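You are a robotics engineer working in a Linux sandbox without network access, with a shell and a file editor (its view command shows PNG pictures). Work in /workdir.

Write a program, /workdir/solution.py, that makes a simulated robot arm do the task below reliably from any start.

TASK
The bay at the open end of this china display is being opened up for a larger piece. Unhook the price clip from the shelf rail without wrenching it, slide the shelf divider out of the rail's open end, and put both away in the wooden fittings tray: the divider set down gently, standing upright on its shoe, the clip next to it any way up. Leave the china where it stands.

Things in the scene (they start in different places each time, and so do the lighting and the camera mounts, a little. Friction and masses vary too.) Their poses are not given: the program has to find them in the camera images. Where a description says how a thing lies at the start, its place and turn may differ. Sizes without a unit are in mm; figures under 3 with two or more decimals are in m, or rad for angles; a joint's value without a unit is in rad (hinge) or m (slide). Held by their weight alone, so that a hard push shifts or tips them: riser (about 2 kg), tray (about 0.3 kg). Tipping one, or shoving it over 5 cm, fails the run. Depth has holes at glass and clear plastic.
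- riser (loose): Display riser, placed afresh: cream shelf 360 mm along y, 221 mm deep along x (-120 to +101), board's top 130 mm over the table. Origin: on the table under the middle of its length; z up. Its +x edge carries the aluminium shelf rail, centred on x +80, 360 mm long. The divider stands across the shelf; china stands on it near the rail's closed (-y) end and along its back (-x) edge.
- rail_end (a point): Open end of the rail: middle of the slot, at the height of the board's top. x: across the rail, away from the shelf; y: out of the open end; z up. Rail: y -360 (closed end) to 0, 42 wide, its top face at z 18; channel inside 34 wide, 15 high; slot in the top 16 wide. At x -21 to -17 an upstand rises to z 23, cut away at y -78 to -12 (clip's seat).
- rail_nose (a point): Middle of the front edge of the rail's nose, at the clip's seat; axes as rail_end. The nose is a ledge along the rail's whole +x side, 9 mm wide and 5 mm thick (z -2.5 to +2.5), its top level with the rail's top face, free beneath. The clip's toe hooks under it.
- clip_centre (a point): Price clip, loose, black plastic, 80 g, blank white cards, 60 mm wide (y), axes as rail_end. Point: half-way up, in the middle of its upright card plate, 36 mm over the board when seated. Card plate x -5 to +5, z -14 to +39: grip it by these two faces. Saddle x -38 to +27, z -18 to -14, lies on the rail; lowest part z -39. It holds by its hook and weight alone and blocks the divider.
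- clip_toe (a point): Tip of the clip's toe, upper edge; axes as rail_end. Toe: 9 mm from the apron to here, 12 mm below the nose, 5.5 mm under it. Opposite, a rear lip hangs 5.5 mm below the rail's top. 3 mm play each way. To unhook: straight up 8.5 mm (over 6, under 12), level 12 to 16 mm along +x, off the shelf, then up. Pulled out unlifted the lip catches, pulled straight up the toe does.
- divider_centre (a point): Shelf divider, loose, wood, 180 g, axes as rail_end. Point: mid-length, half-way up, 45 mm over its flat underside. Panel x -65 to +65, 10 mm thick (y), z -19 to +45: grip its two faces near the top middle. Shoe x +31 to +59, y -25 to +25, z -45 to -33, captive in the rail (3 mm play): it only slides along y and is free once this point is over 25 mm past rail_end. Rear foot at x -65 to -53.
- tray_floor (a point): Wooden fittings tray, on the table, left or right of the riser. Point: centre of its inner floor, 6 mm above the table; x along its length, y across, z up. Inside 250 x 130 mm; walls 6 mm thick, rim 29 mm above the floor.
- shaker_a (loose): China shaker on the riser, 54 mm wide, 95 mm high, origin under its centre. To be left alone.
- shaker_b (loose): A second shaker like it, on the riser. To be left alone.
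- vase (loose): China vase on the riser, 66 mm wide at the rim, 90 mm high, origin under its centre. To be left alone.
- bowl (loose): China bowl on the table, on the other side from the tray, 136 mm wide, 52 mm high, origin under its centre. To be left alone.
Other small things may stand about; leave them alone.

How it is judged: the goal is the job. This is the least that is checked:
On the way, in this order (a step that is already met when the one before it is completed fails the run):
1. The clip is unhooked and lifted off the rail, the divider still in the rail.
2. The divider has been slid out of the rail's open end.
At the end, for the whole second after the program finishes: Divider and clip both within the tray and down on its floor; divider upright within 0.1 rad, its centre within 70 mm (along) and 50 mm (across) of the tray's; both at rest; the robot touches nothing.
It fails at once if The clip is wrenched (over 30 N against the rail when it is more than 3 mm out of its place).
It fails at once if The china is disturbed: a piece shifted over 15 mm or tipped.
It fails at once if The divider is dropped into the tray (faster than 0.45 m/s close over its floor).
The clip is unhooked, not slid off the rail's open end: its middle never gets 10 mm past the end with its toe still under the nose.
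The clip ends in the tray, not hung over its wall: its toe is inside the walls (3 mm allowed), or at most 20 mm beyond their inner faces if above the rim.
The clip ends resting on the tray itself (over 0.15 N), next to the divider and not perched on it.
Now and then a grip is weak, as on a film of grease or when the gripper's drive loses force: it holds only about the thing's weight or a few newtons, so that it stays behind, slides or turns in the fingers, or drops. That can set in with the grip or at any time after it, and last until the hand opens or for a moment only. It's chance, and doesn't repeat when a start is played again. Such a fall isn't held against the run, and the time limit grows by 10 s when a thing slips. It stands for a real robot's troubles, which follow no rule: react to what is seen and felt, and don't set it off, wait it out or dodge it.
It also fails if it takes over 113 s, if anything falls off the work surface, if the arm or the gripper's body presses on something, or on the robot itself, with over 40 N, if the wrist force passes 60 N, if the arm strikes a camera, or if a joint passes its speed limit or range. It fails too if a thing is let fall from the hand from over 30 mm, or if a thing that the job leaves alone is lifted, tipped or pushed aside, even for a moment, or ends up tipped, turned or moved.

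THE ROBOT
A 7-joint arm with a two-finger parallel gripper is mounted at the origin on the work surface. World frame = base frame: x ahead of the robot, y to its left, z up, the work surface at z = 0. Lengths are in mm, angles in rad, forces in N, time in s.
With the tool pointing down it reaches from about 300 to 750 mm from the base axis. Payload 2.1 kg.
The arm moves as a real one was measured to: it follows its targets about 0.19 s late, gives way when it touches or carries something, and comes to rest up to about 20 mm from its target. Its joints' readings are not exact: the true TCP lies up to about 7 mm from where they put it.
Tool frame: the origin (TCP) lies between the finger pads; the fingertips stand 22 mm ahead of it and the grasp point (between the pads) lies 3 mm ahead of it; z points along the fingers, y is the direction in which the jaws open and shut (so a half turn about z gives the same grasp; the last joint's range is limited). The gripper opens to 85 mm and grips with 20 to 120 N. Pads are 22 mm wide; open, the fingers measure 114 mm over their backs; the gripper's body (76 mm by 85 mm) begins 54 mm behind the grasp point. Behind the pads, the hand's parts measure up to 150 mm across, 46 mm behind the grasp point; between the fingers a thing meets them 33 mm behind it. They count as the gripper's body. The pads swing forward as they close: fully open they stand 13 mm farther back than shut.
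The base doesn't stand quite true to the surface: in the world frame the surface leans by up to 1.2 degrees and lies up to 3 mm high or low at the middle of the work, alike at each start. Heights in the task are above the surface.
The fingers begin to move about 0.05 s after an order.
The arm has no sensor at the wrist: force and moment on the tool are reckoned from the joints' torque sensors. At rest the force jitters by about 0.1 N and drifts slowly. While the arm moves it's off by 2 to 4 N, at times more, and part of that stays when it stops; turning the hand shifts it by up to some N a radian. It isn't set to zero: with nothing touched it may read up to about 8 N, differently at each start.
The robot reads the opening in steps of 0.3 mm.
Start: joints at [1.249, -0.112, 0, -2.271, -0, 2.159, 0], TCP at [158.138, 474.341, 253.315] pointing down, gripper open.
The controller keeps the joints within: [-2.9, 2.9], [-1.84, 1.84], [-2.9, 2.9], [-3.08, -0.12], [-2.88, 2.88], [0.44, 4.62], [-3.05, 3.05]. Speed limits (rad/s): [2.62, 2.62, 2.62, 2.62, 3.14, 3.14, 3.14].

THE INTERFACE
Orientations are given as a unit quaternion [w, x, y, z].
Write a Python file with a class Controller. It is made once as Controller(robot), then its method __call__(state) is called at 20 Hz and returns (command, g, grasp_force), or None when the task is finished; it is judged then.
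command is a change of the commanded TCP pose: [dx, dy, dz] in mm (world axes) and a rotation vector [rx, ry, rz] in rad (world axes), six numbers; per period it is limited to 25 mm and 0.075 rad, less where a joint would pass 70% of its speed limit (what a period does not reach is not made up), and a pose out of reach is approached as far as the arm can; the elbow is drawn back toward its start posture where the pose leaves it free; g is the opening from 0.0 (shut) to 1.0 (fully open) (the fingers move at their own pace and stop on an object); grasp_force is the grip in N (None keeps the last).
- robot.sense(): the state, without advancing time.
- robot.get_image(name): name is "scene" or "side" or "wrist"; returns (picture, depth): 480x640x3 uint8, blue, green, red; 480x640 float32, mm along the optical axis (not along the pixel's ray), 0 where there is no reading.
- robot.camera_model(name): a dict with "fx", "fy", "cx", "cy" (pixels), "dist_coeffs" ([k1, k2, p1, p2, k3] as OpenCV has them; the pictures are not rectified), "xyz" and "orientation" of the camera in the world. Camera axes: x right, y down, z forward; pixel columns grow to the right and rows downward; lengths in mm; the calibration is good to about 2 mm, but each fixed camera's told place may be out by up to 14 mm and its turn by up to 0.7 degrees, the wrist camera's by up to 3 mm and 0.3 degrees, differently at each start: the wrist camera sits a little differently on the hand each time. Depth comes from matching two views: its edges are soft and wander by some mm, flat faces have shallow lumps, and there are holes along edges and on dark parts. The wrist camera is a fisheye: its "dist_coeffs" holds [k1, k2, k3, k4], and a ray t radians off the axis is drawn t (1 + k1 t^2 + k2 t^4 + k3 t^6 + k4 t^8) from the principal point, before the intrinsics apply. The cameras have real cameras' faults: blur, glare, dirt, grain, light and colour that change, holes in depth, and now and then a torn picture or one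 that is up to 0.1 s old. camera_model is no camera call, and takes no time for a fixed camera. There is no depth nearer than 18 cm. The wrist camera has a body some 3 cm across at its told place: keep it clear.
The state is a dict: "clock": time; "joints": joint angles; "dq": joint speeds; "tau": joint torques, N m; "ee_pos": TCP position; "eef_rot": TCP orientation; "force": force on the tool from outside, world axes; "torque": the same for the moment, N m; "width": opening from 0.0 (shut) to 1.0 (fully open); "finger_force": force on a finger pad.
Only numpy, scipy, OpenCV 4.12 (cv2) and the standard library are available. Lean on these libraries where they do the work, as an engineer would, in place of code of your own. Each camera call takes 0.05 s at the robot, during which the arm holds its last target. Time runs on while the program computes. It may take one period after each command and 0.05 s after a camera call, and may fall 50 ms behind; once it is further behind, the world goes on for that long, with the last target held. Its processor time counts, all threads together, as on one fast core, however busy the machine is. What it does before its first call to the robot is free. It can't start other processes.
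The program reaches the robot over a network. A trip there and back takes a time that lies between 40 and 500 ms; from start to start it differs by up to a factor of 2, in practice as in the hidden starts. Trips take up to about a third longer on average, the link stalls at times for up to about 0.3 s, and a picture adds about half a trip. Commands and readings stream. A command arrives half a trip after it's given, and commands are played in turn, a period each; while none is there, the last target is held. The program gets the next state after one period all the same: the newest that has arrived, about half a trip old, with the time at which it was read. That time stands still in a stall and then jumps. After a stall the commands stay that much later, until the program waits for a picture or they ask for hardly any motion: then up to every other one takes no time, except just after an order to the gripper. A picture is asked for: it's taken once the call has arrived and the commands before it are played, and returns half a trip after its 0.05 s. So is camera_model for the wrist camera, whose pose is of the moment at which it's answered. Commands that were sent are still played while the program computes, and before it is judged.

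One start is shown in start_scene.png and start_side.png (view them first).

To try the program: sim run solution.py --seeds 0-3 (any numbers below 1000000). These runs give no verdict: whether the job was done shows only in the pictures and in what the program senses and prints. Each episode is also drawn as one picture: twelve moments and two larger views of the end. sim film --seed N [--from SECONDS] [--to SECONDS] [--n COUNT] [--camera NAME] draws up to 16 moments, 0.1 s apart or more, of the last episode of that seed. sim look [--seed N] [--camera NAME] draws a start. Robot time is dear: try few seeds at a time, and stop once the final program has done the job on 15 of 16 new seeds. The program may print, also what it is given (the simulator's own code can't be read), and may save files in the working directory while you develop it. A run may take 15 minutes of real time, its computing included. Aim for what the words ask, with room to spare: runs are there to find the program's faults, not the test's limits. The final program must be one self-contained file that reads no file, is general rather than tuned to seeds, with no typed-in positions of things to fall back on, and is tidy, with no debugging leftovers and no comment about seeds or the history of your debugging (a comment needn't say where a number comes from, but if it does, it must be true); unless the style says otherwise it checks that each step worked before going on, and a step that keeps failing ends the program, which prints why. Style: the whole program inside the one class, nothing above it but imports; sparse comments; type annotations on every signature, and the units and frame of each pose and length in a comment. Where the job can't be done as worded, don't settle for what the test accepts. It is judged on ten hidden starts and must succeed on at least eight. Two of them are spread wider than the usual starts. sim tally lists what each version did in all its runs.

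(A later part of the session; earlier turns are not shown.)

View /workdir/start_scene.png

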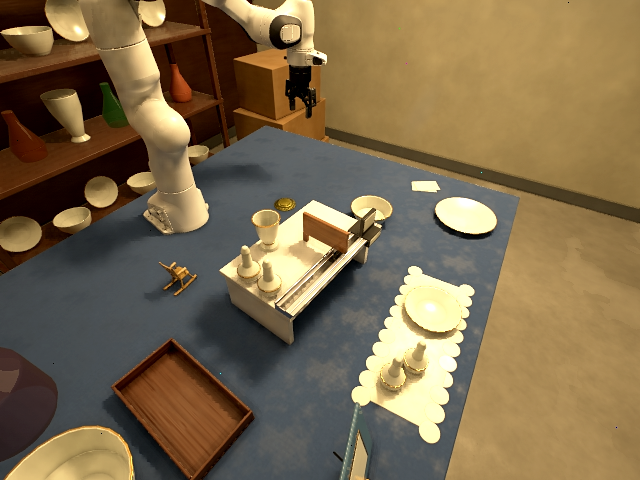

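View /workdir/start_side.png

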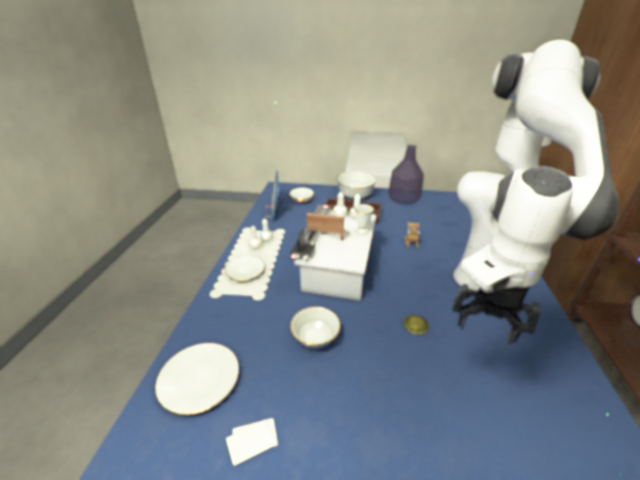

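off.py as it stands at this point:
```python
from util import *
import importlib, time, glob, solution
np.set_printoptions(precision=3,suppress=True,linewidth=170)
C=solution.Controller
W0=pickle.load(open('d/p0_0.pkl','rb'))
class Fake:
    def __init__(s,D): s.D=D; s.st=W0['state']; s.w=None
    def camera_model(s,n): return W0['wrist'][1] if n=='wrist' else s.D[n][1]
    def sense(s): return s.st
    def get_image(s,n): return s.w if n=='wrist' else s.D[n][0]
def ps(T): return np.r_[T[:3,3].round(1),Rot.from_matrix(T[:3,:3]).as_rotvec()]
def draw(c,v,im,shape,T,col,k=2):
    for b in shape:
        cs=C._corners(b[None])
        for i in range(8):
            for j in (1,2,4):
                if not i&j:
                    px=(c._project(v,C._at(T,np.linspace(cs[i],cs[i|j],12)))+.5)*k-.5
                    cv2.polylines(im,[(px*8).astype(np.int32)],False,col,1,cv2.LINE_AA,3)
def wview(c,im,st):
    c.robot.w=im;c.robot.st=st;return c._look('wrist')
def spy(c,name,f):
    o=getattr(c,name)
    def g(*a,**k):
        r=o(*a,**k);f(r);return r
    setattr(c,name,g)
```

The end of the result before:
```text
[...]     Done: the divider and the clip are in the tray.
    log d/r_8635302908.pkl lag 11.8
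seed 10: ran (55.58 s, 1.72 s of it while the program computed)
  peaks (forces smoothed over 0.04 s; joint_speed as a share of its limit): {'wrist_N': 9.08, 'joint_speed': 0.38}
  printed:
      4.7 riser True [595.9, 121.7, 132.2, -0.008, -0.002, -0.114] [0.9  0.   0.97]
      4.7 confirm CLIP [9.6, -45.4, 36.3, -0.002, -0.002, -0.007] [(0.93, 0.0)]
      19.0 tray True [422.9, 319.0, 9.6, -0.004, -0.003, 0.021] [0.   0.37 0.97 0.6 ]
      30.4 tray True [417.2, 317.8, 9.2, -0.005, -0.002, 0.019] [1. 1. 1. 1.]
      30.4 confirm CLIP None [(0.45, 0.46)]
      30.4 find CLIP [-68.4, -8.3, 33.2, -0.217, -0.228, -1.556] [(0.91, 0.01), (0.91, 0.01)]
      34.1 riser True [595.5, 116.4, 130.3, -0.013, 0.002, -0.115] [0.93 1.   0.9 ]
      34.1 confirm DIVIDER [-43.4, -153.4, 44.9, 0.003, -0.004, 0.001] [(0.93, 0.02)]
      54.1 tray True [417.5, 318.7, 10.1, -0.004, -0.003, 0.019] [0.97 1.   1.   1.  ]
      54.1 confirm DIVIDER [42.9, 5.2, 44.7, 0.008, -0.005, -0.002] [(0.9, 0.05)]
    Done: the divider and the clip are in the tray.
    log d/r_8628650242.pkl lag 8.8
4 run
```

```bash
cd /workdir; python3 pl.py d/r_8647993189.pkl 38 65; cp m.png m3.png; cp m2.png m4.png; python3 pl.py d/r_8628650242.pkl 4 30
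```

View /workdir/m3.png

View /workdir/m2.png

View /workdir/m4.png

View /workdir/m.png

```text
39.0:grasp/move 40.3:grasp/settle 41.3:grasp/close/fingers 42.1:workfree/slideout/move 42.3:workfree/slideout/wait 42.9:workfree/slideout/move 43.1:workfree/fingers 43.8:workfree/close/fingers 44.4:workfree/slideout/move 48.8:workfree/slideout/settle 49.2:setdown/travel/move 54.8:setdown/move 55.8:setdown/settle 56.1:setdown/move 59.6:setdown/wait 60.2:setdown/relax/move 60.9:setdown/relax/wait 61.1:release/fingers 61.8:release/move 62.8:search/travel/move 63.7:search/wristview/wait 64.1:job
4.4:grasp/travel/move 5.5:grasp/settle 6.1:grasp/move 7.5:grasp/settle 9.3:grasp/close/fingers 10.0:workfree/unhook/move 10.8:workfree/unhook/settle 12.5:workfree/unhook/move 13.6:workfree/unhook/settle 14.1:workfree/unhook/move 15.3:workfree/unhook/settle 15.6:deliverclip/travel/move 18.1:deliverclip/wristview/wait 18.5:deliverclip/setdown/travel/move 20.9:deliverclip/setdown/move 21.9:deliverclip/setdown/settle 22.1:deliverclip/setdown/move 25.1:deliverclip/setdown/wait 25.6:deliverclip/setdown/relax/move 26.2:deliverclip/setdown/relax/wait 26.4:release/fingers 27.0:release/move 27.9:search/travel/move 29.5:search/wristview/wait 29.9:search/travel/move
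```

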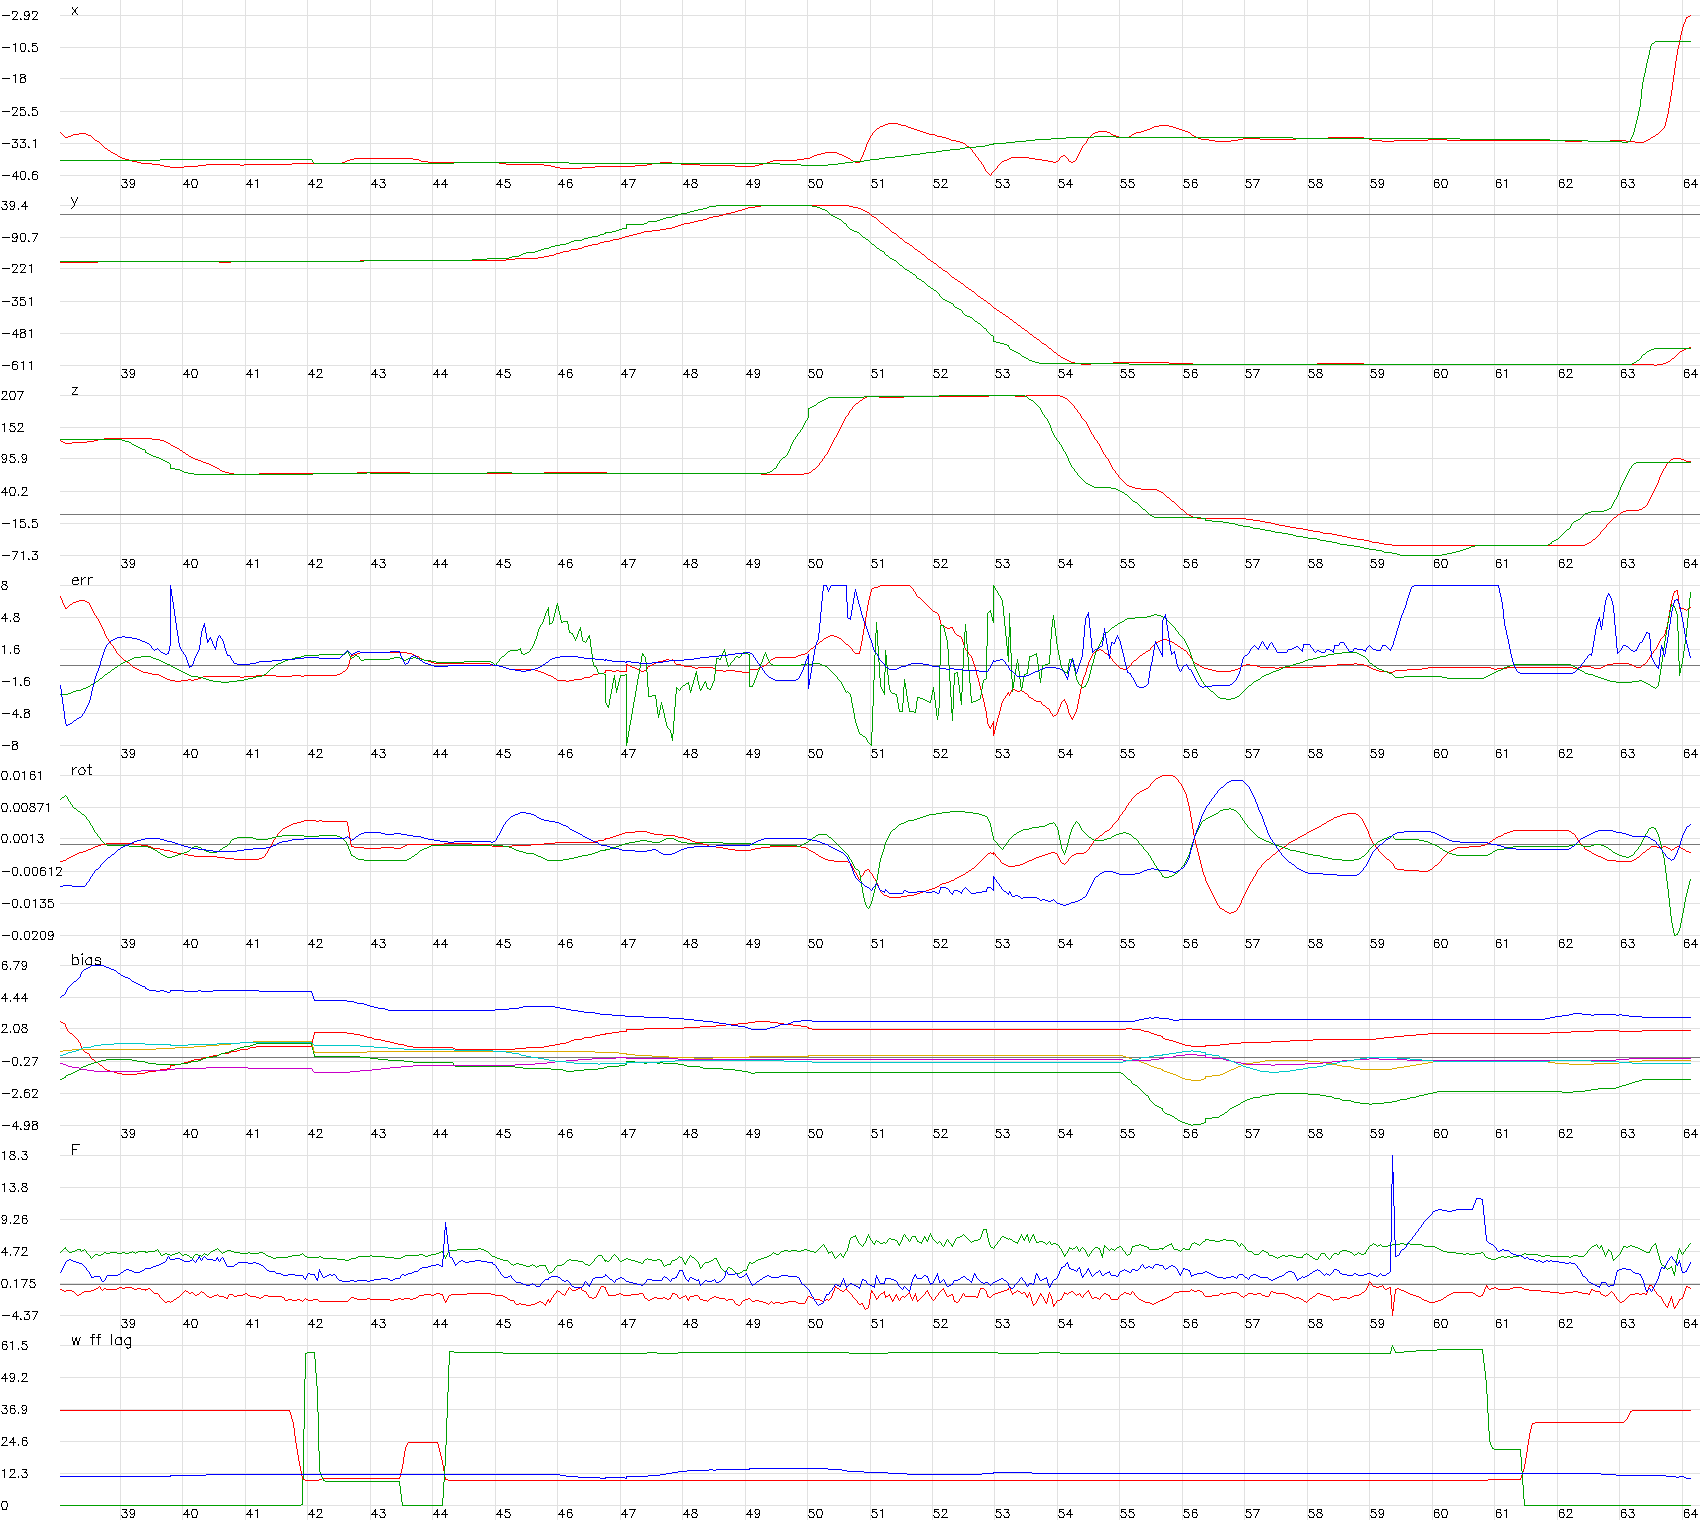

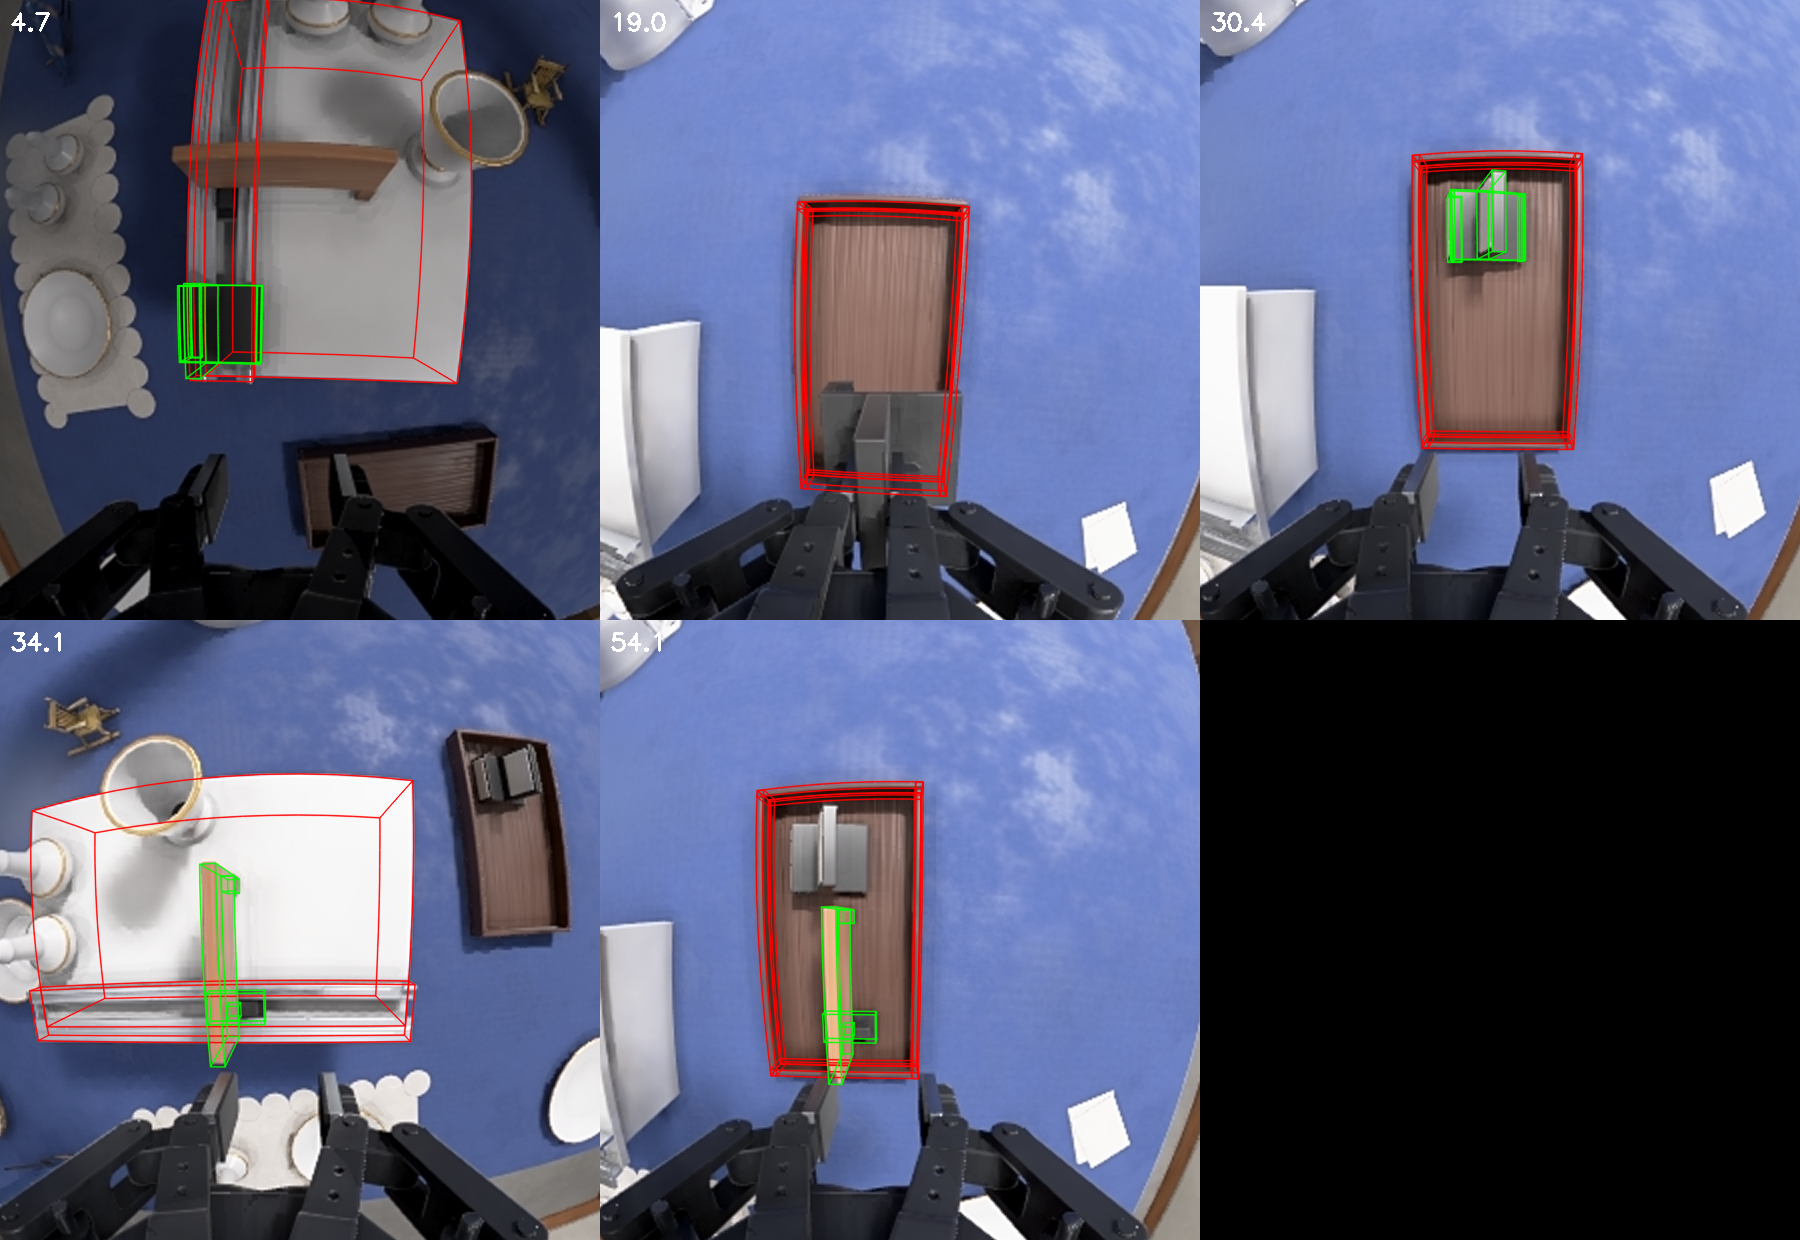

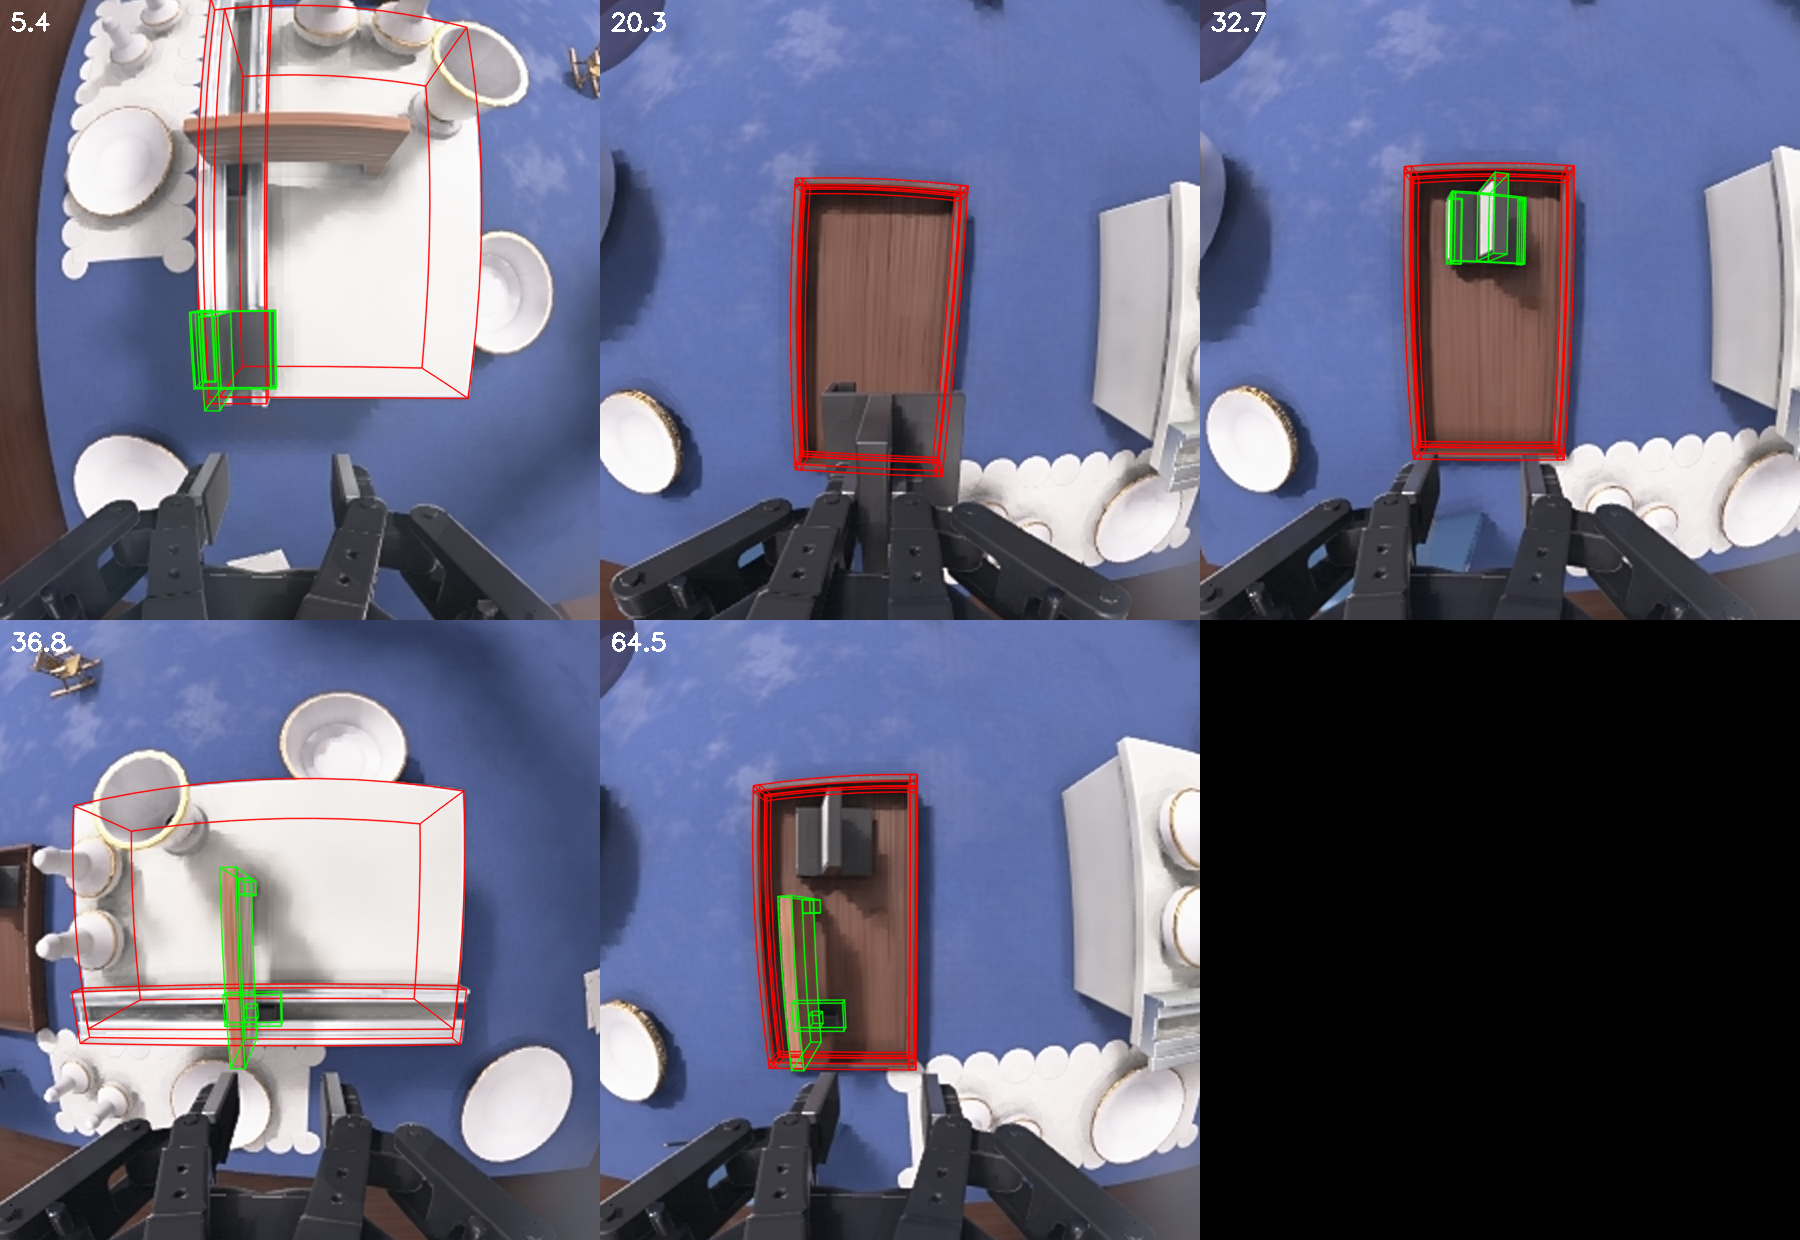

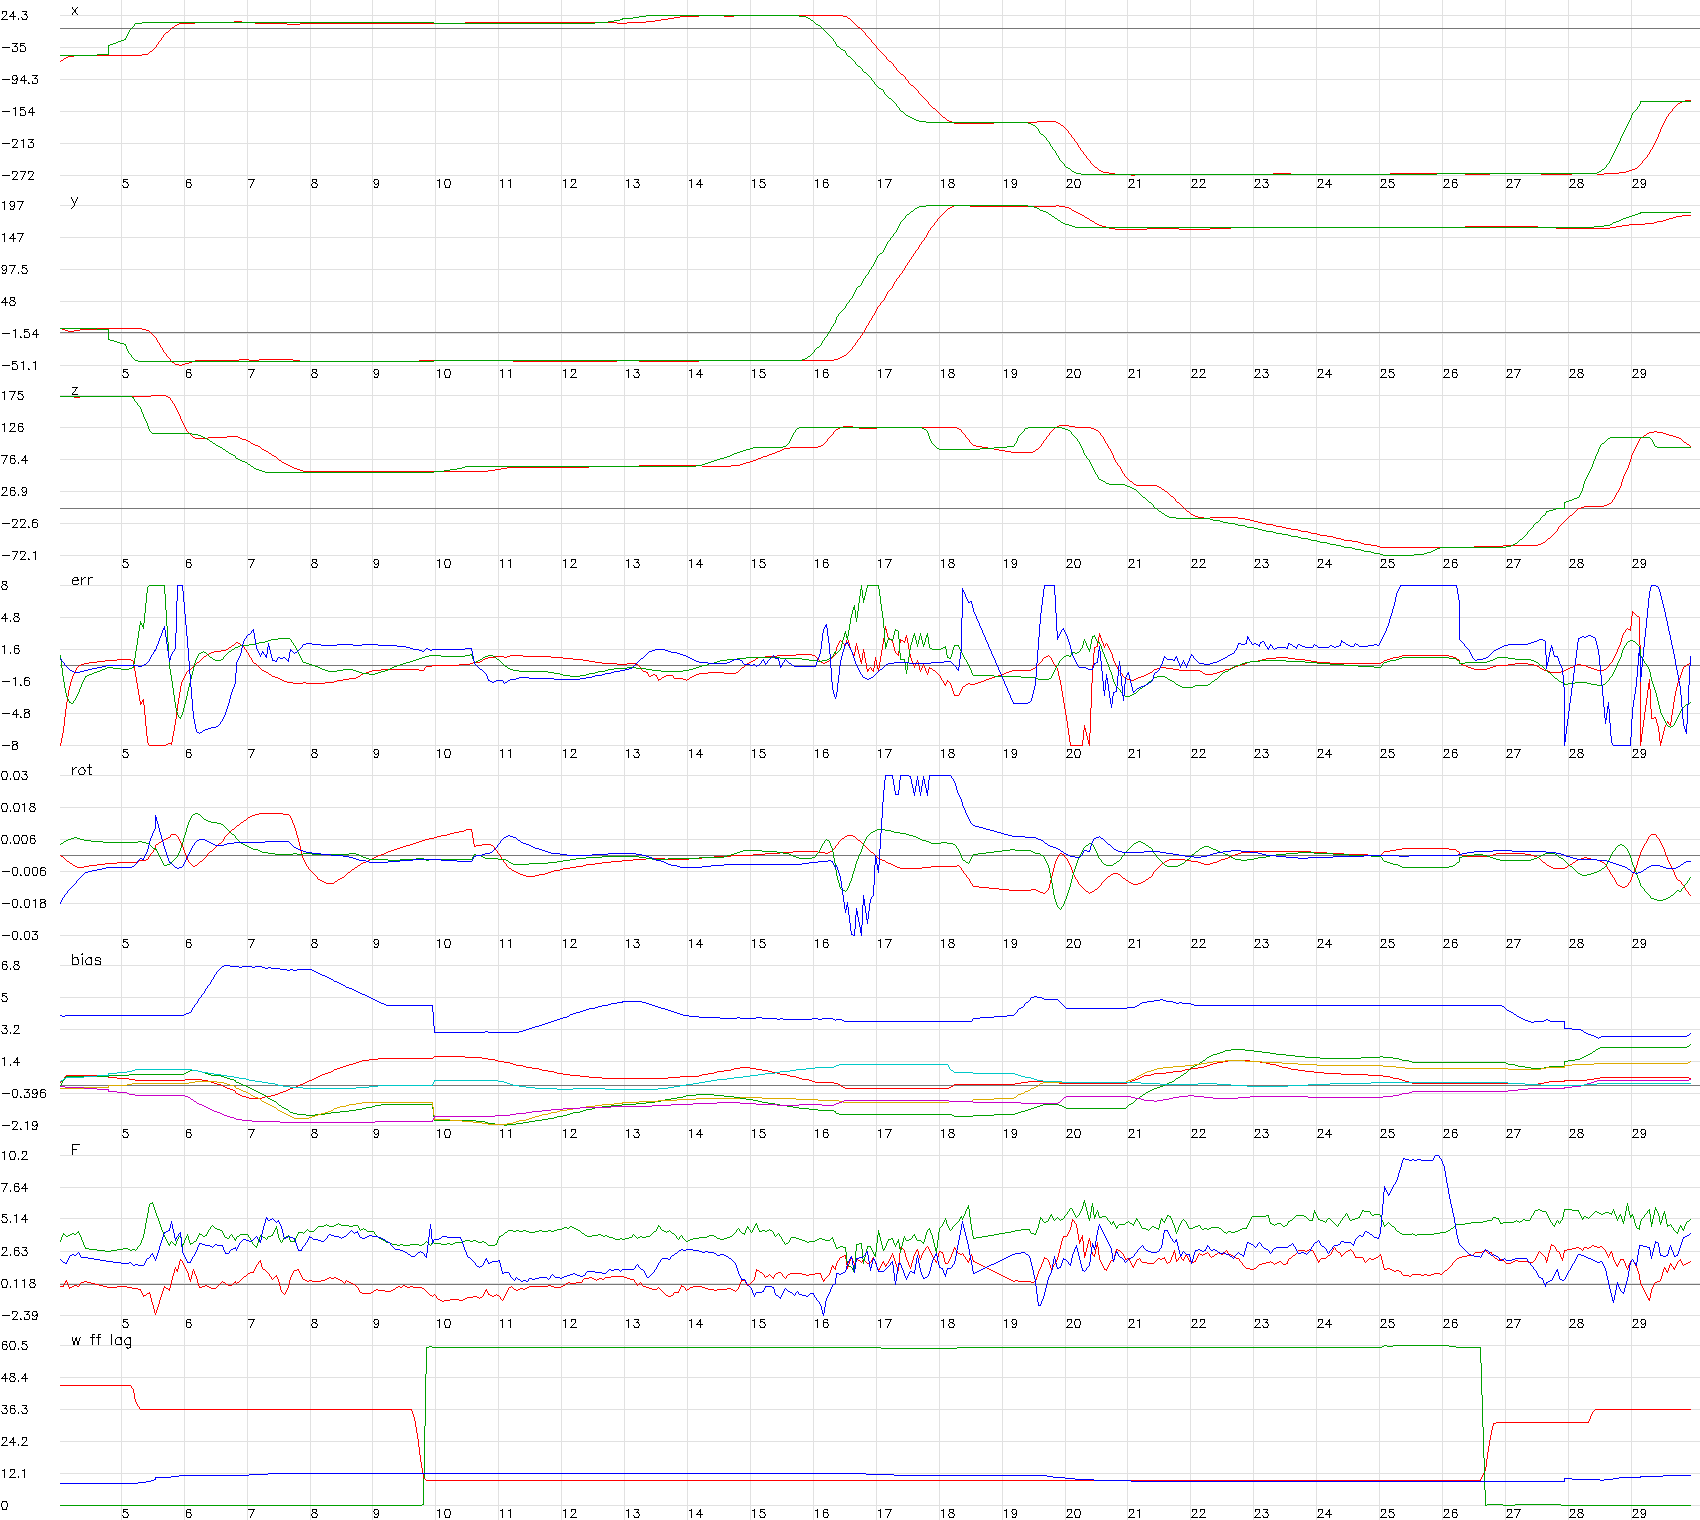

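```bash
cd /workdir; cat >> off.py <<'E'
def load(f):
    D=pickle.load(open(f,'rb'))
    class F2:
        def camera_model(s,n): return D['lenses'][n]
        def sense(s): return s.st
        def get_image(s,n): return s.w
    r=F2();r.st=D['st0'];return D,C(r)
E
cat > t2.py <<'E'
from off import *
for f in sorted(glob.glob('d/r_*')):
    D,c=load(f);row=[]
    for w in D['w']:
        if w['name']!='wrist':continue
        v=wview(c,w['im'],w['st']);n,T=w['fits'][0]
        if n=='RISER':
            l=c._into(T,v.points);row.append('board %d'%((abs(l[:,2])<4)&(l[:,0]<-30)).sum());continue
        P=T@c._pose((3,-3,0),.015)
        for k in range(2):
            l=c._into(P,v.points);pts=c._thin(v.points[(c._box_distance(l,c.TRAY[1:])<(8,5)[k])&(l[:,2]>10)],2.5)
            P=c._fit_shape(c.TRAY[1:],pts,v,P,(20,20,.1,.0005,.0005,.1))
        row.append(str(ps(np.linalg.inv(T)@P)[[0,1,5]])+str(np.round(c._evidence(c.TRAY[1:],P,v,pts)[0],2))+' %d'%len(pts))
    print(*row)
E
OMP_NUM_THREADS=1 python3 t2.py
```

```text
board 14371 [-0.8   -0.5   -0.009]0.92 1017 [ 0.1   -0.2    0.002]0.93 1794 board 13390 [ 0.3   -0.2   -0.002]0.92 1598
board 14387 [-1.2  0.1 -0. ]0.92 1163 [-0.6    0.3    0.001]0.92 1580 board 13378 [-0.4    0.     0.002]0.93 1306
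board 14233 [0.8   0.5   0.003]0.91 1101 [1.  0.5 0. ]0.94 1796 board 13751 [ 0.6   -0.2   -0.003]0.94 1558
board 14140 [-0.5   -0.3    0.001]0.93 964 [-0.2   -0.2   -0.001]0.94 1542 board 13558 [ 0.1   -0.5   -0.001]0.91 1593
board 14079 [-0.2   -0.4    0.004]0.93 996 [-0.1   -0.4   -0.004]0.94 1752 board 13585 [ 0.1   -0.5    0.001]0.92 1577
board 14649 [-0.4   -0.7   -0.008]0.92 1025 [-0.3    0.    -0.001]0.94 1753 board 13601 [-0.    -0.2   -0.001]0.93 1652
board 13613 [-6.1   -0.7   -0.005]0.92 1092 [-0.1   -0.1    0.002]0.93 1862 board 13264 [-0.3   -0.6    0.001]0.94 1569
board 14279 [-0.7    0.3    0.001]0.93 1123 [ 0.1   -0.1   -0.001]0.94 1749 board 13743 [ 0.2 -0.2  0. ]0.94 1602
board 13791 [-0.7   -0.4    0.001]0.93 1109 [ 0.3   -0.4   -0.003]0.94 1759 board 13677 [ 0.3 -0.7  0. ]0.93 1710
board 14322 [-0.1   -0.4   -0.001]0.93 1129 [-0.3   -0.3   -0.001]0.93 1646 board 13612 [ 0.1   -0.8    0.001]0.93 1501
```

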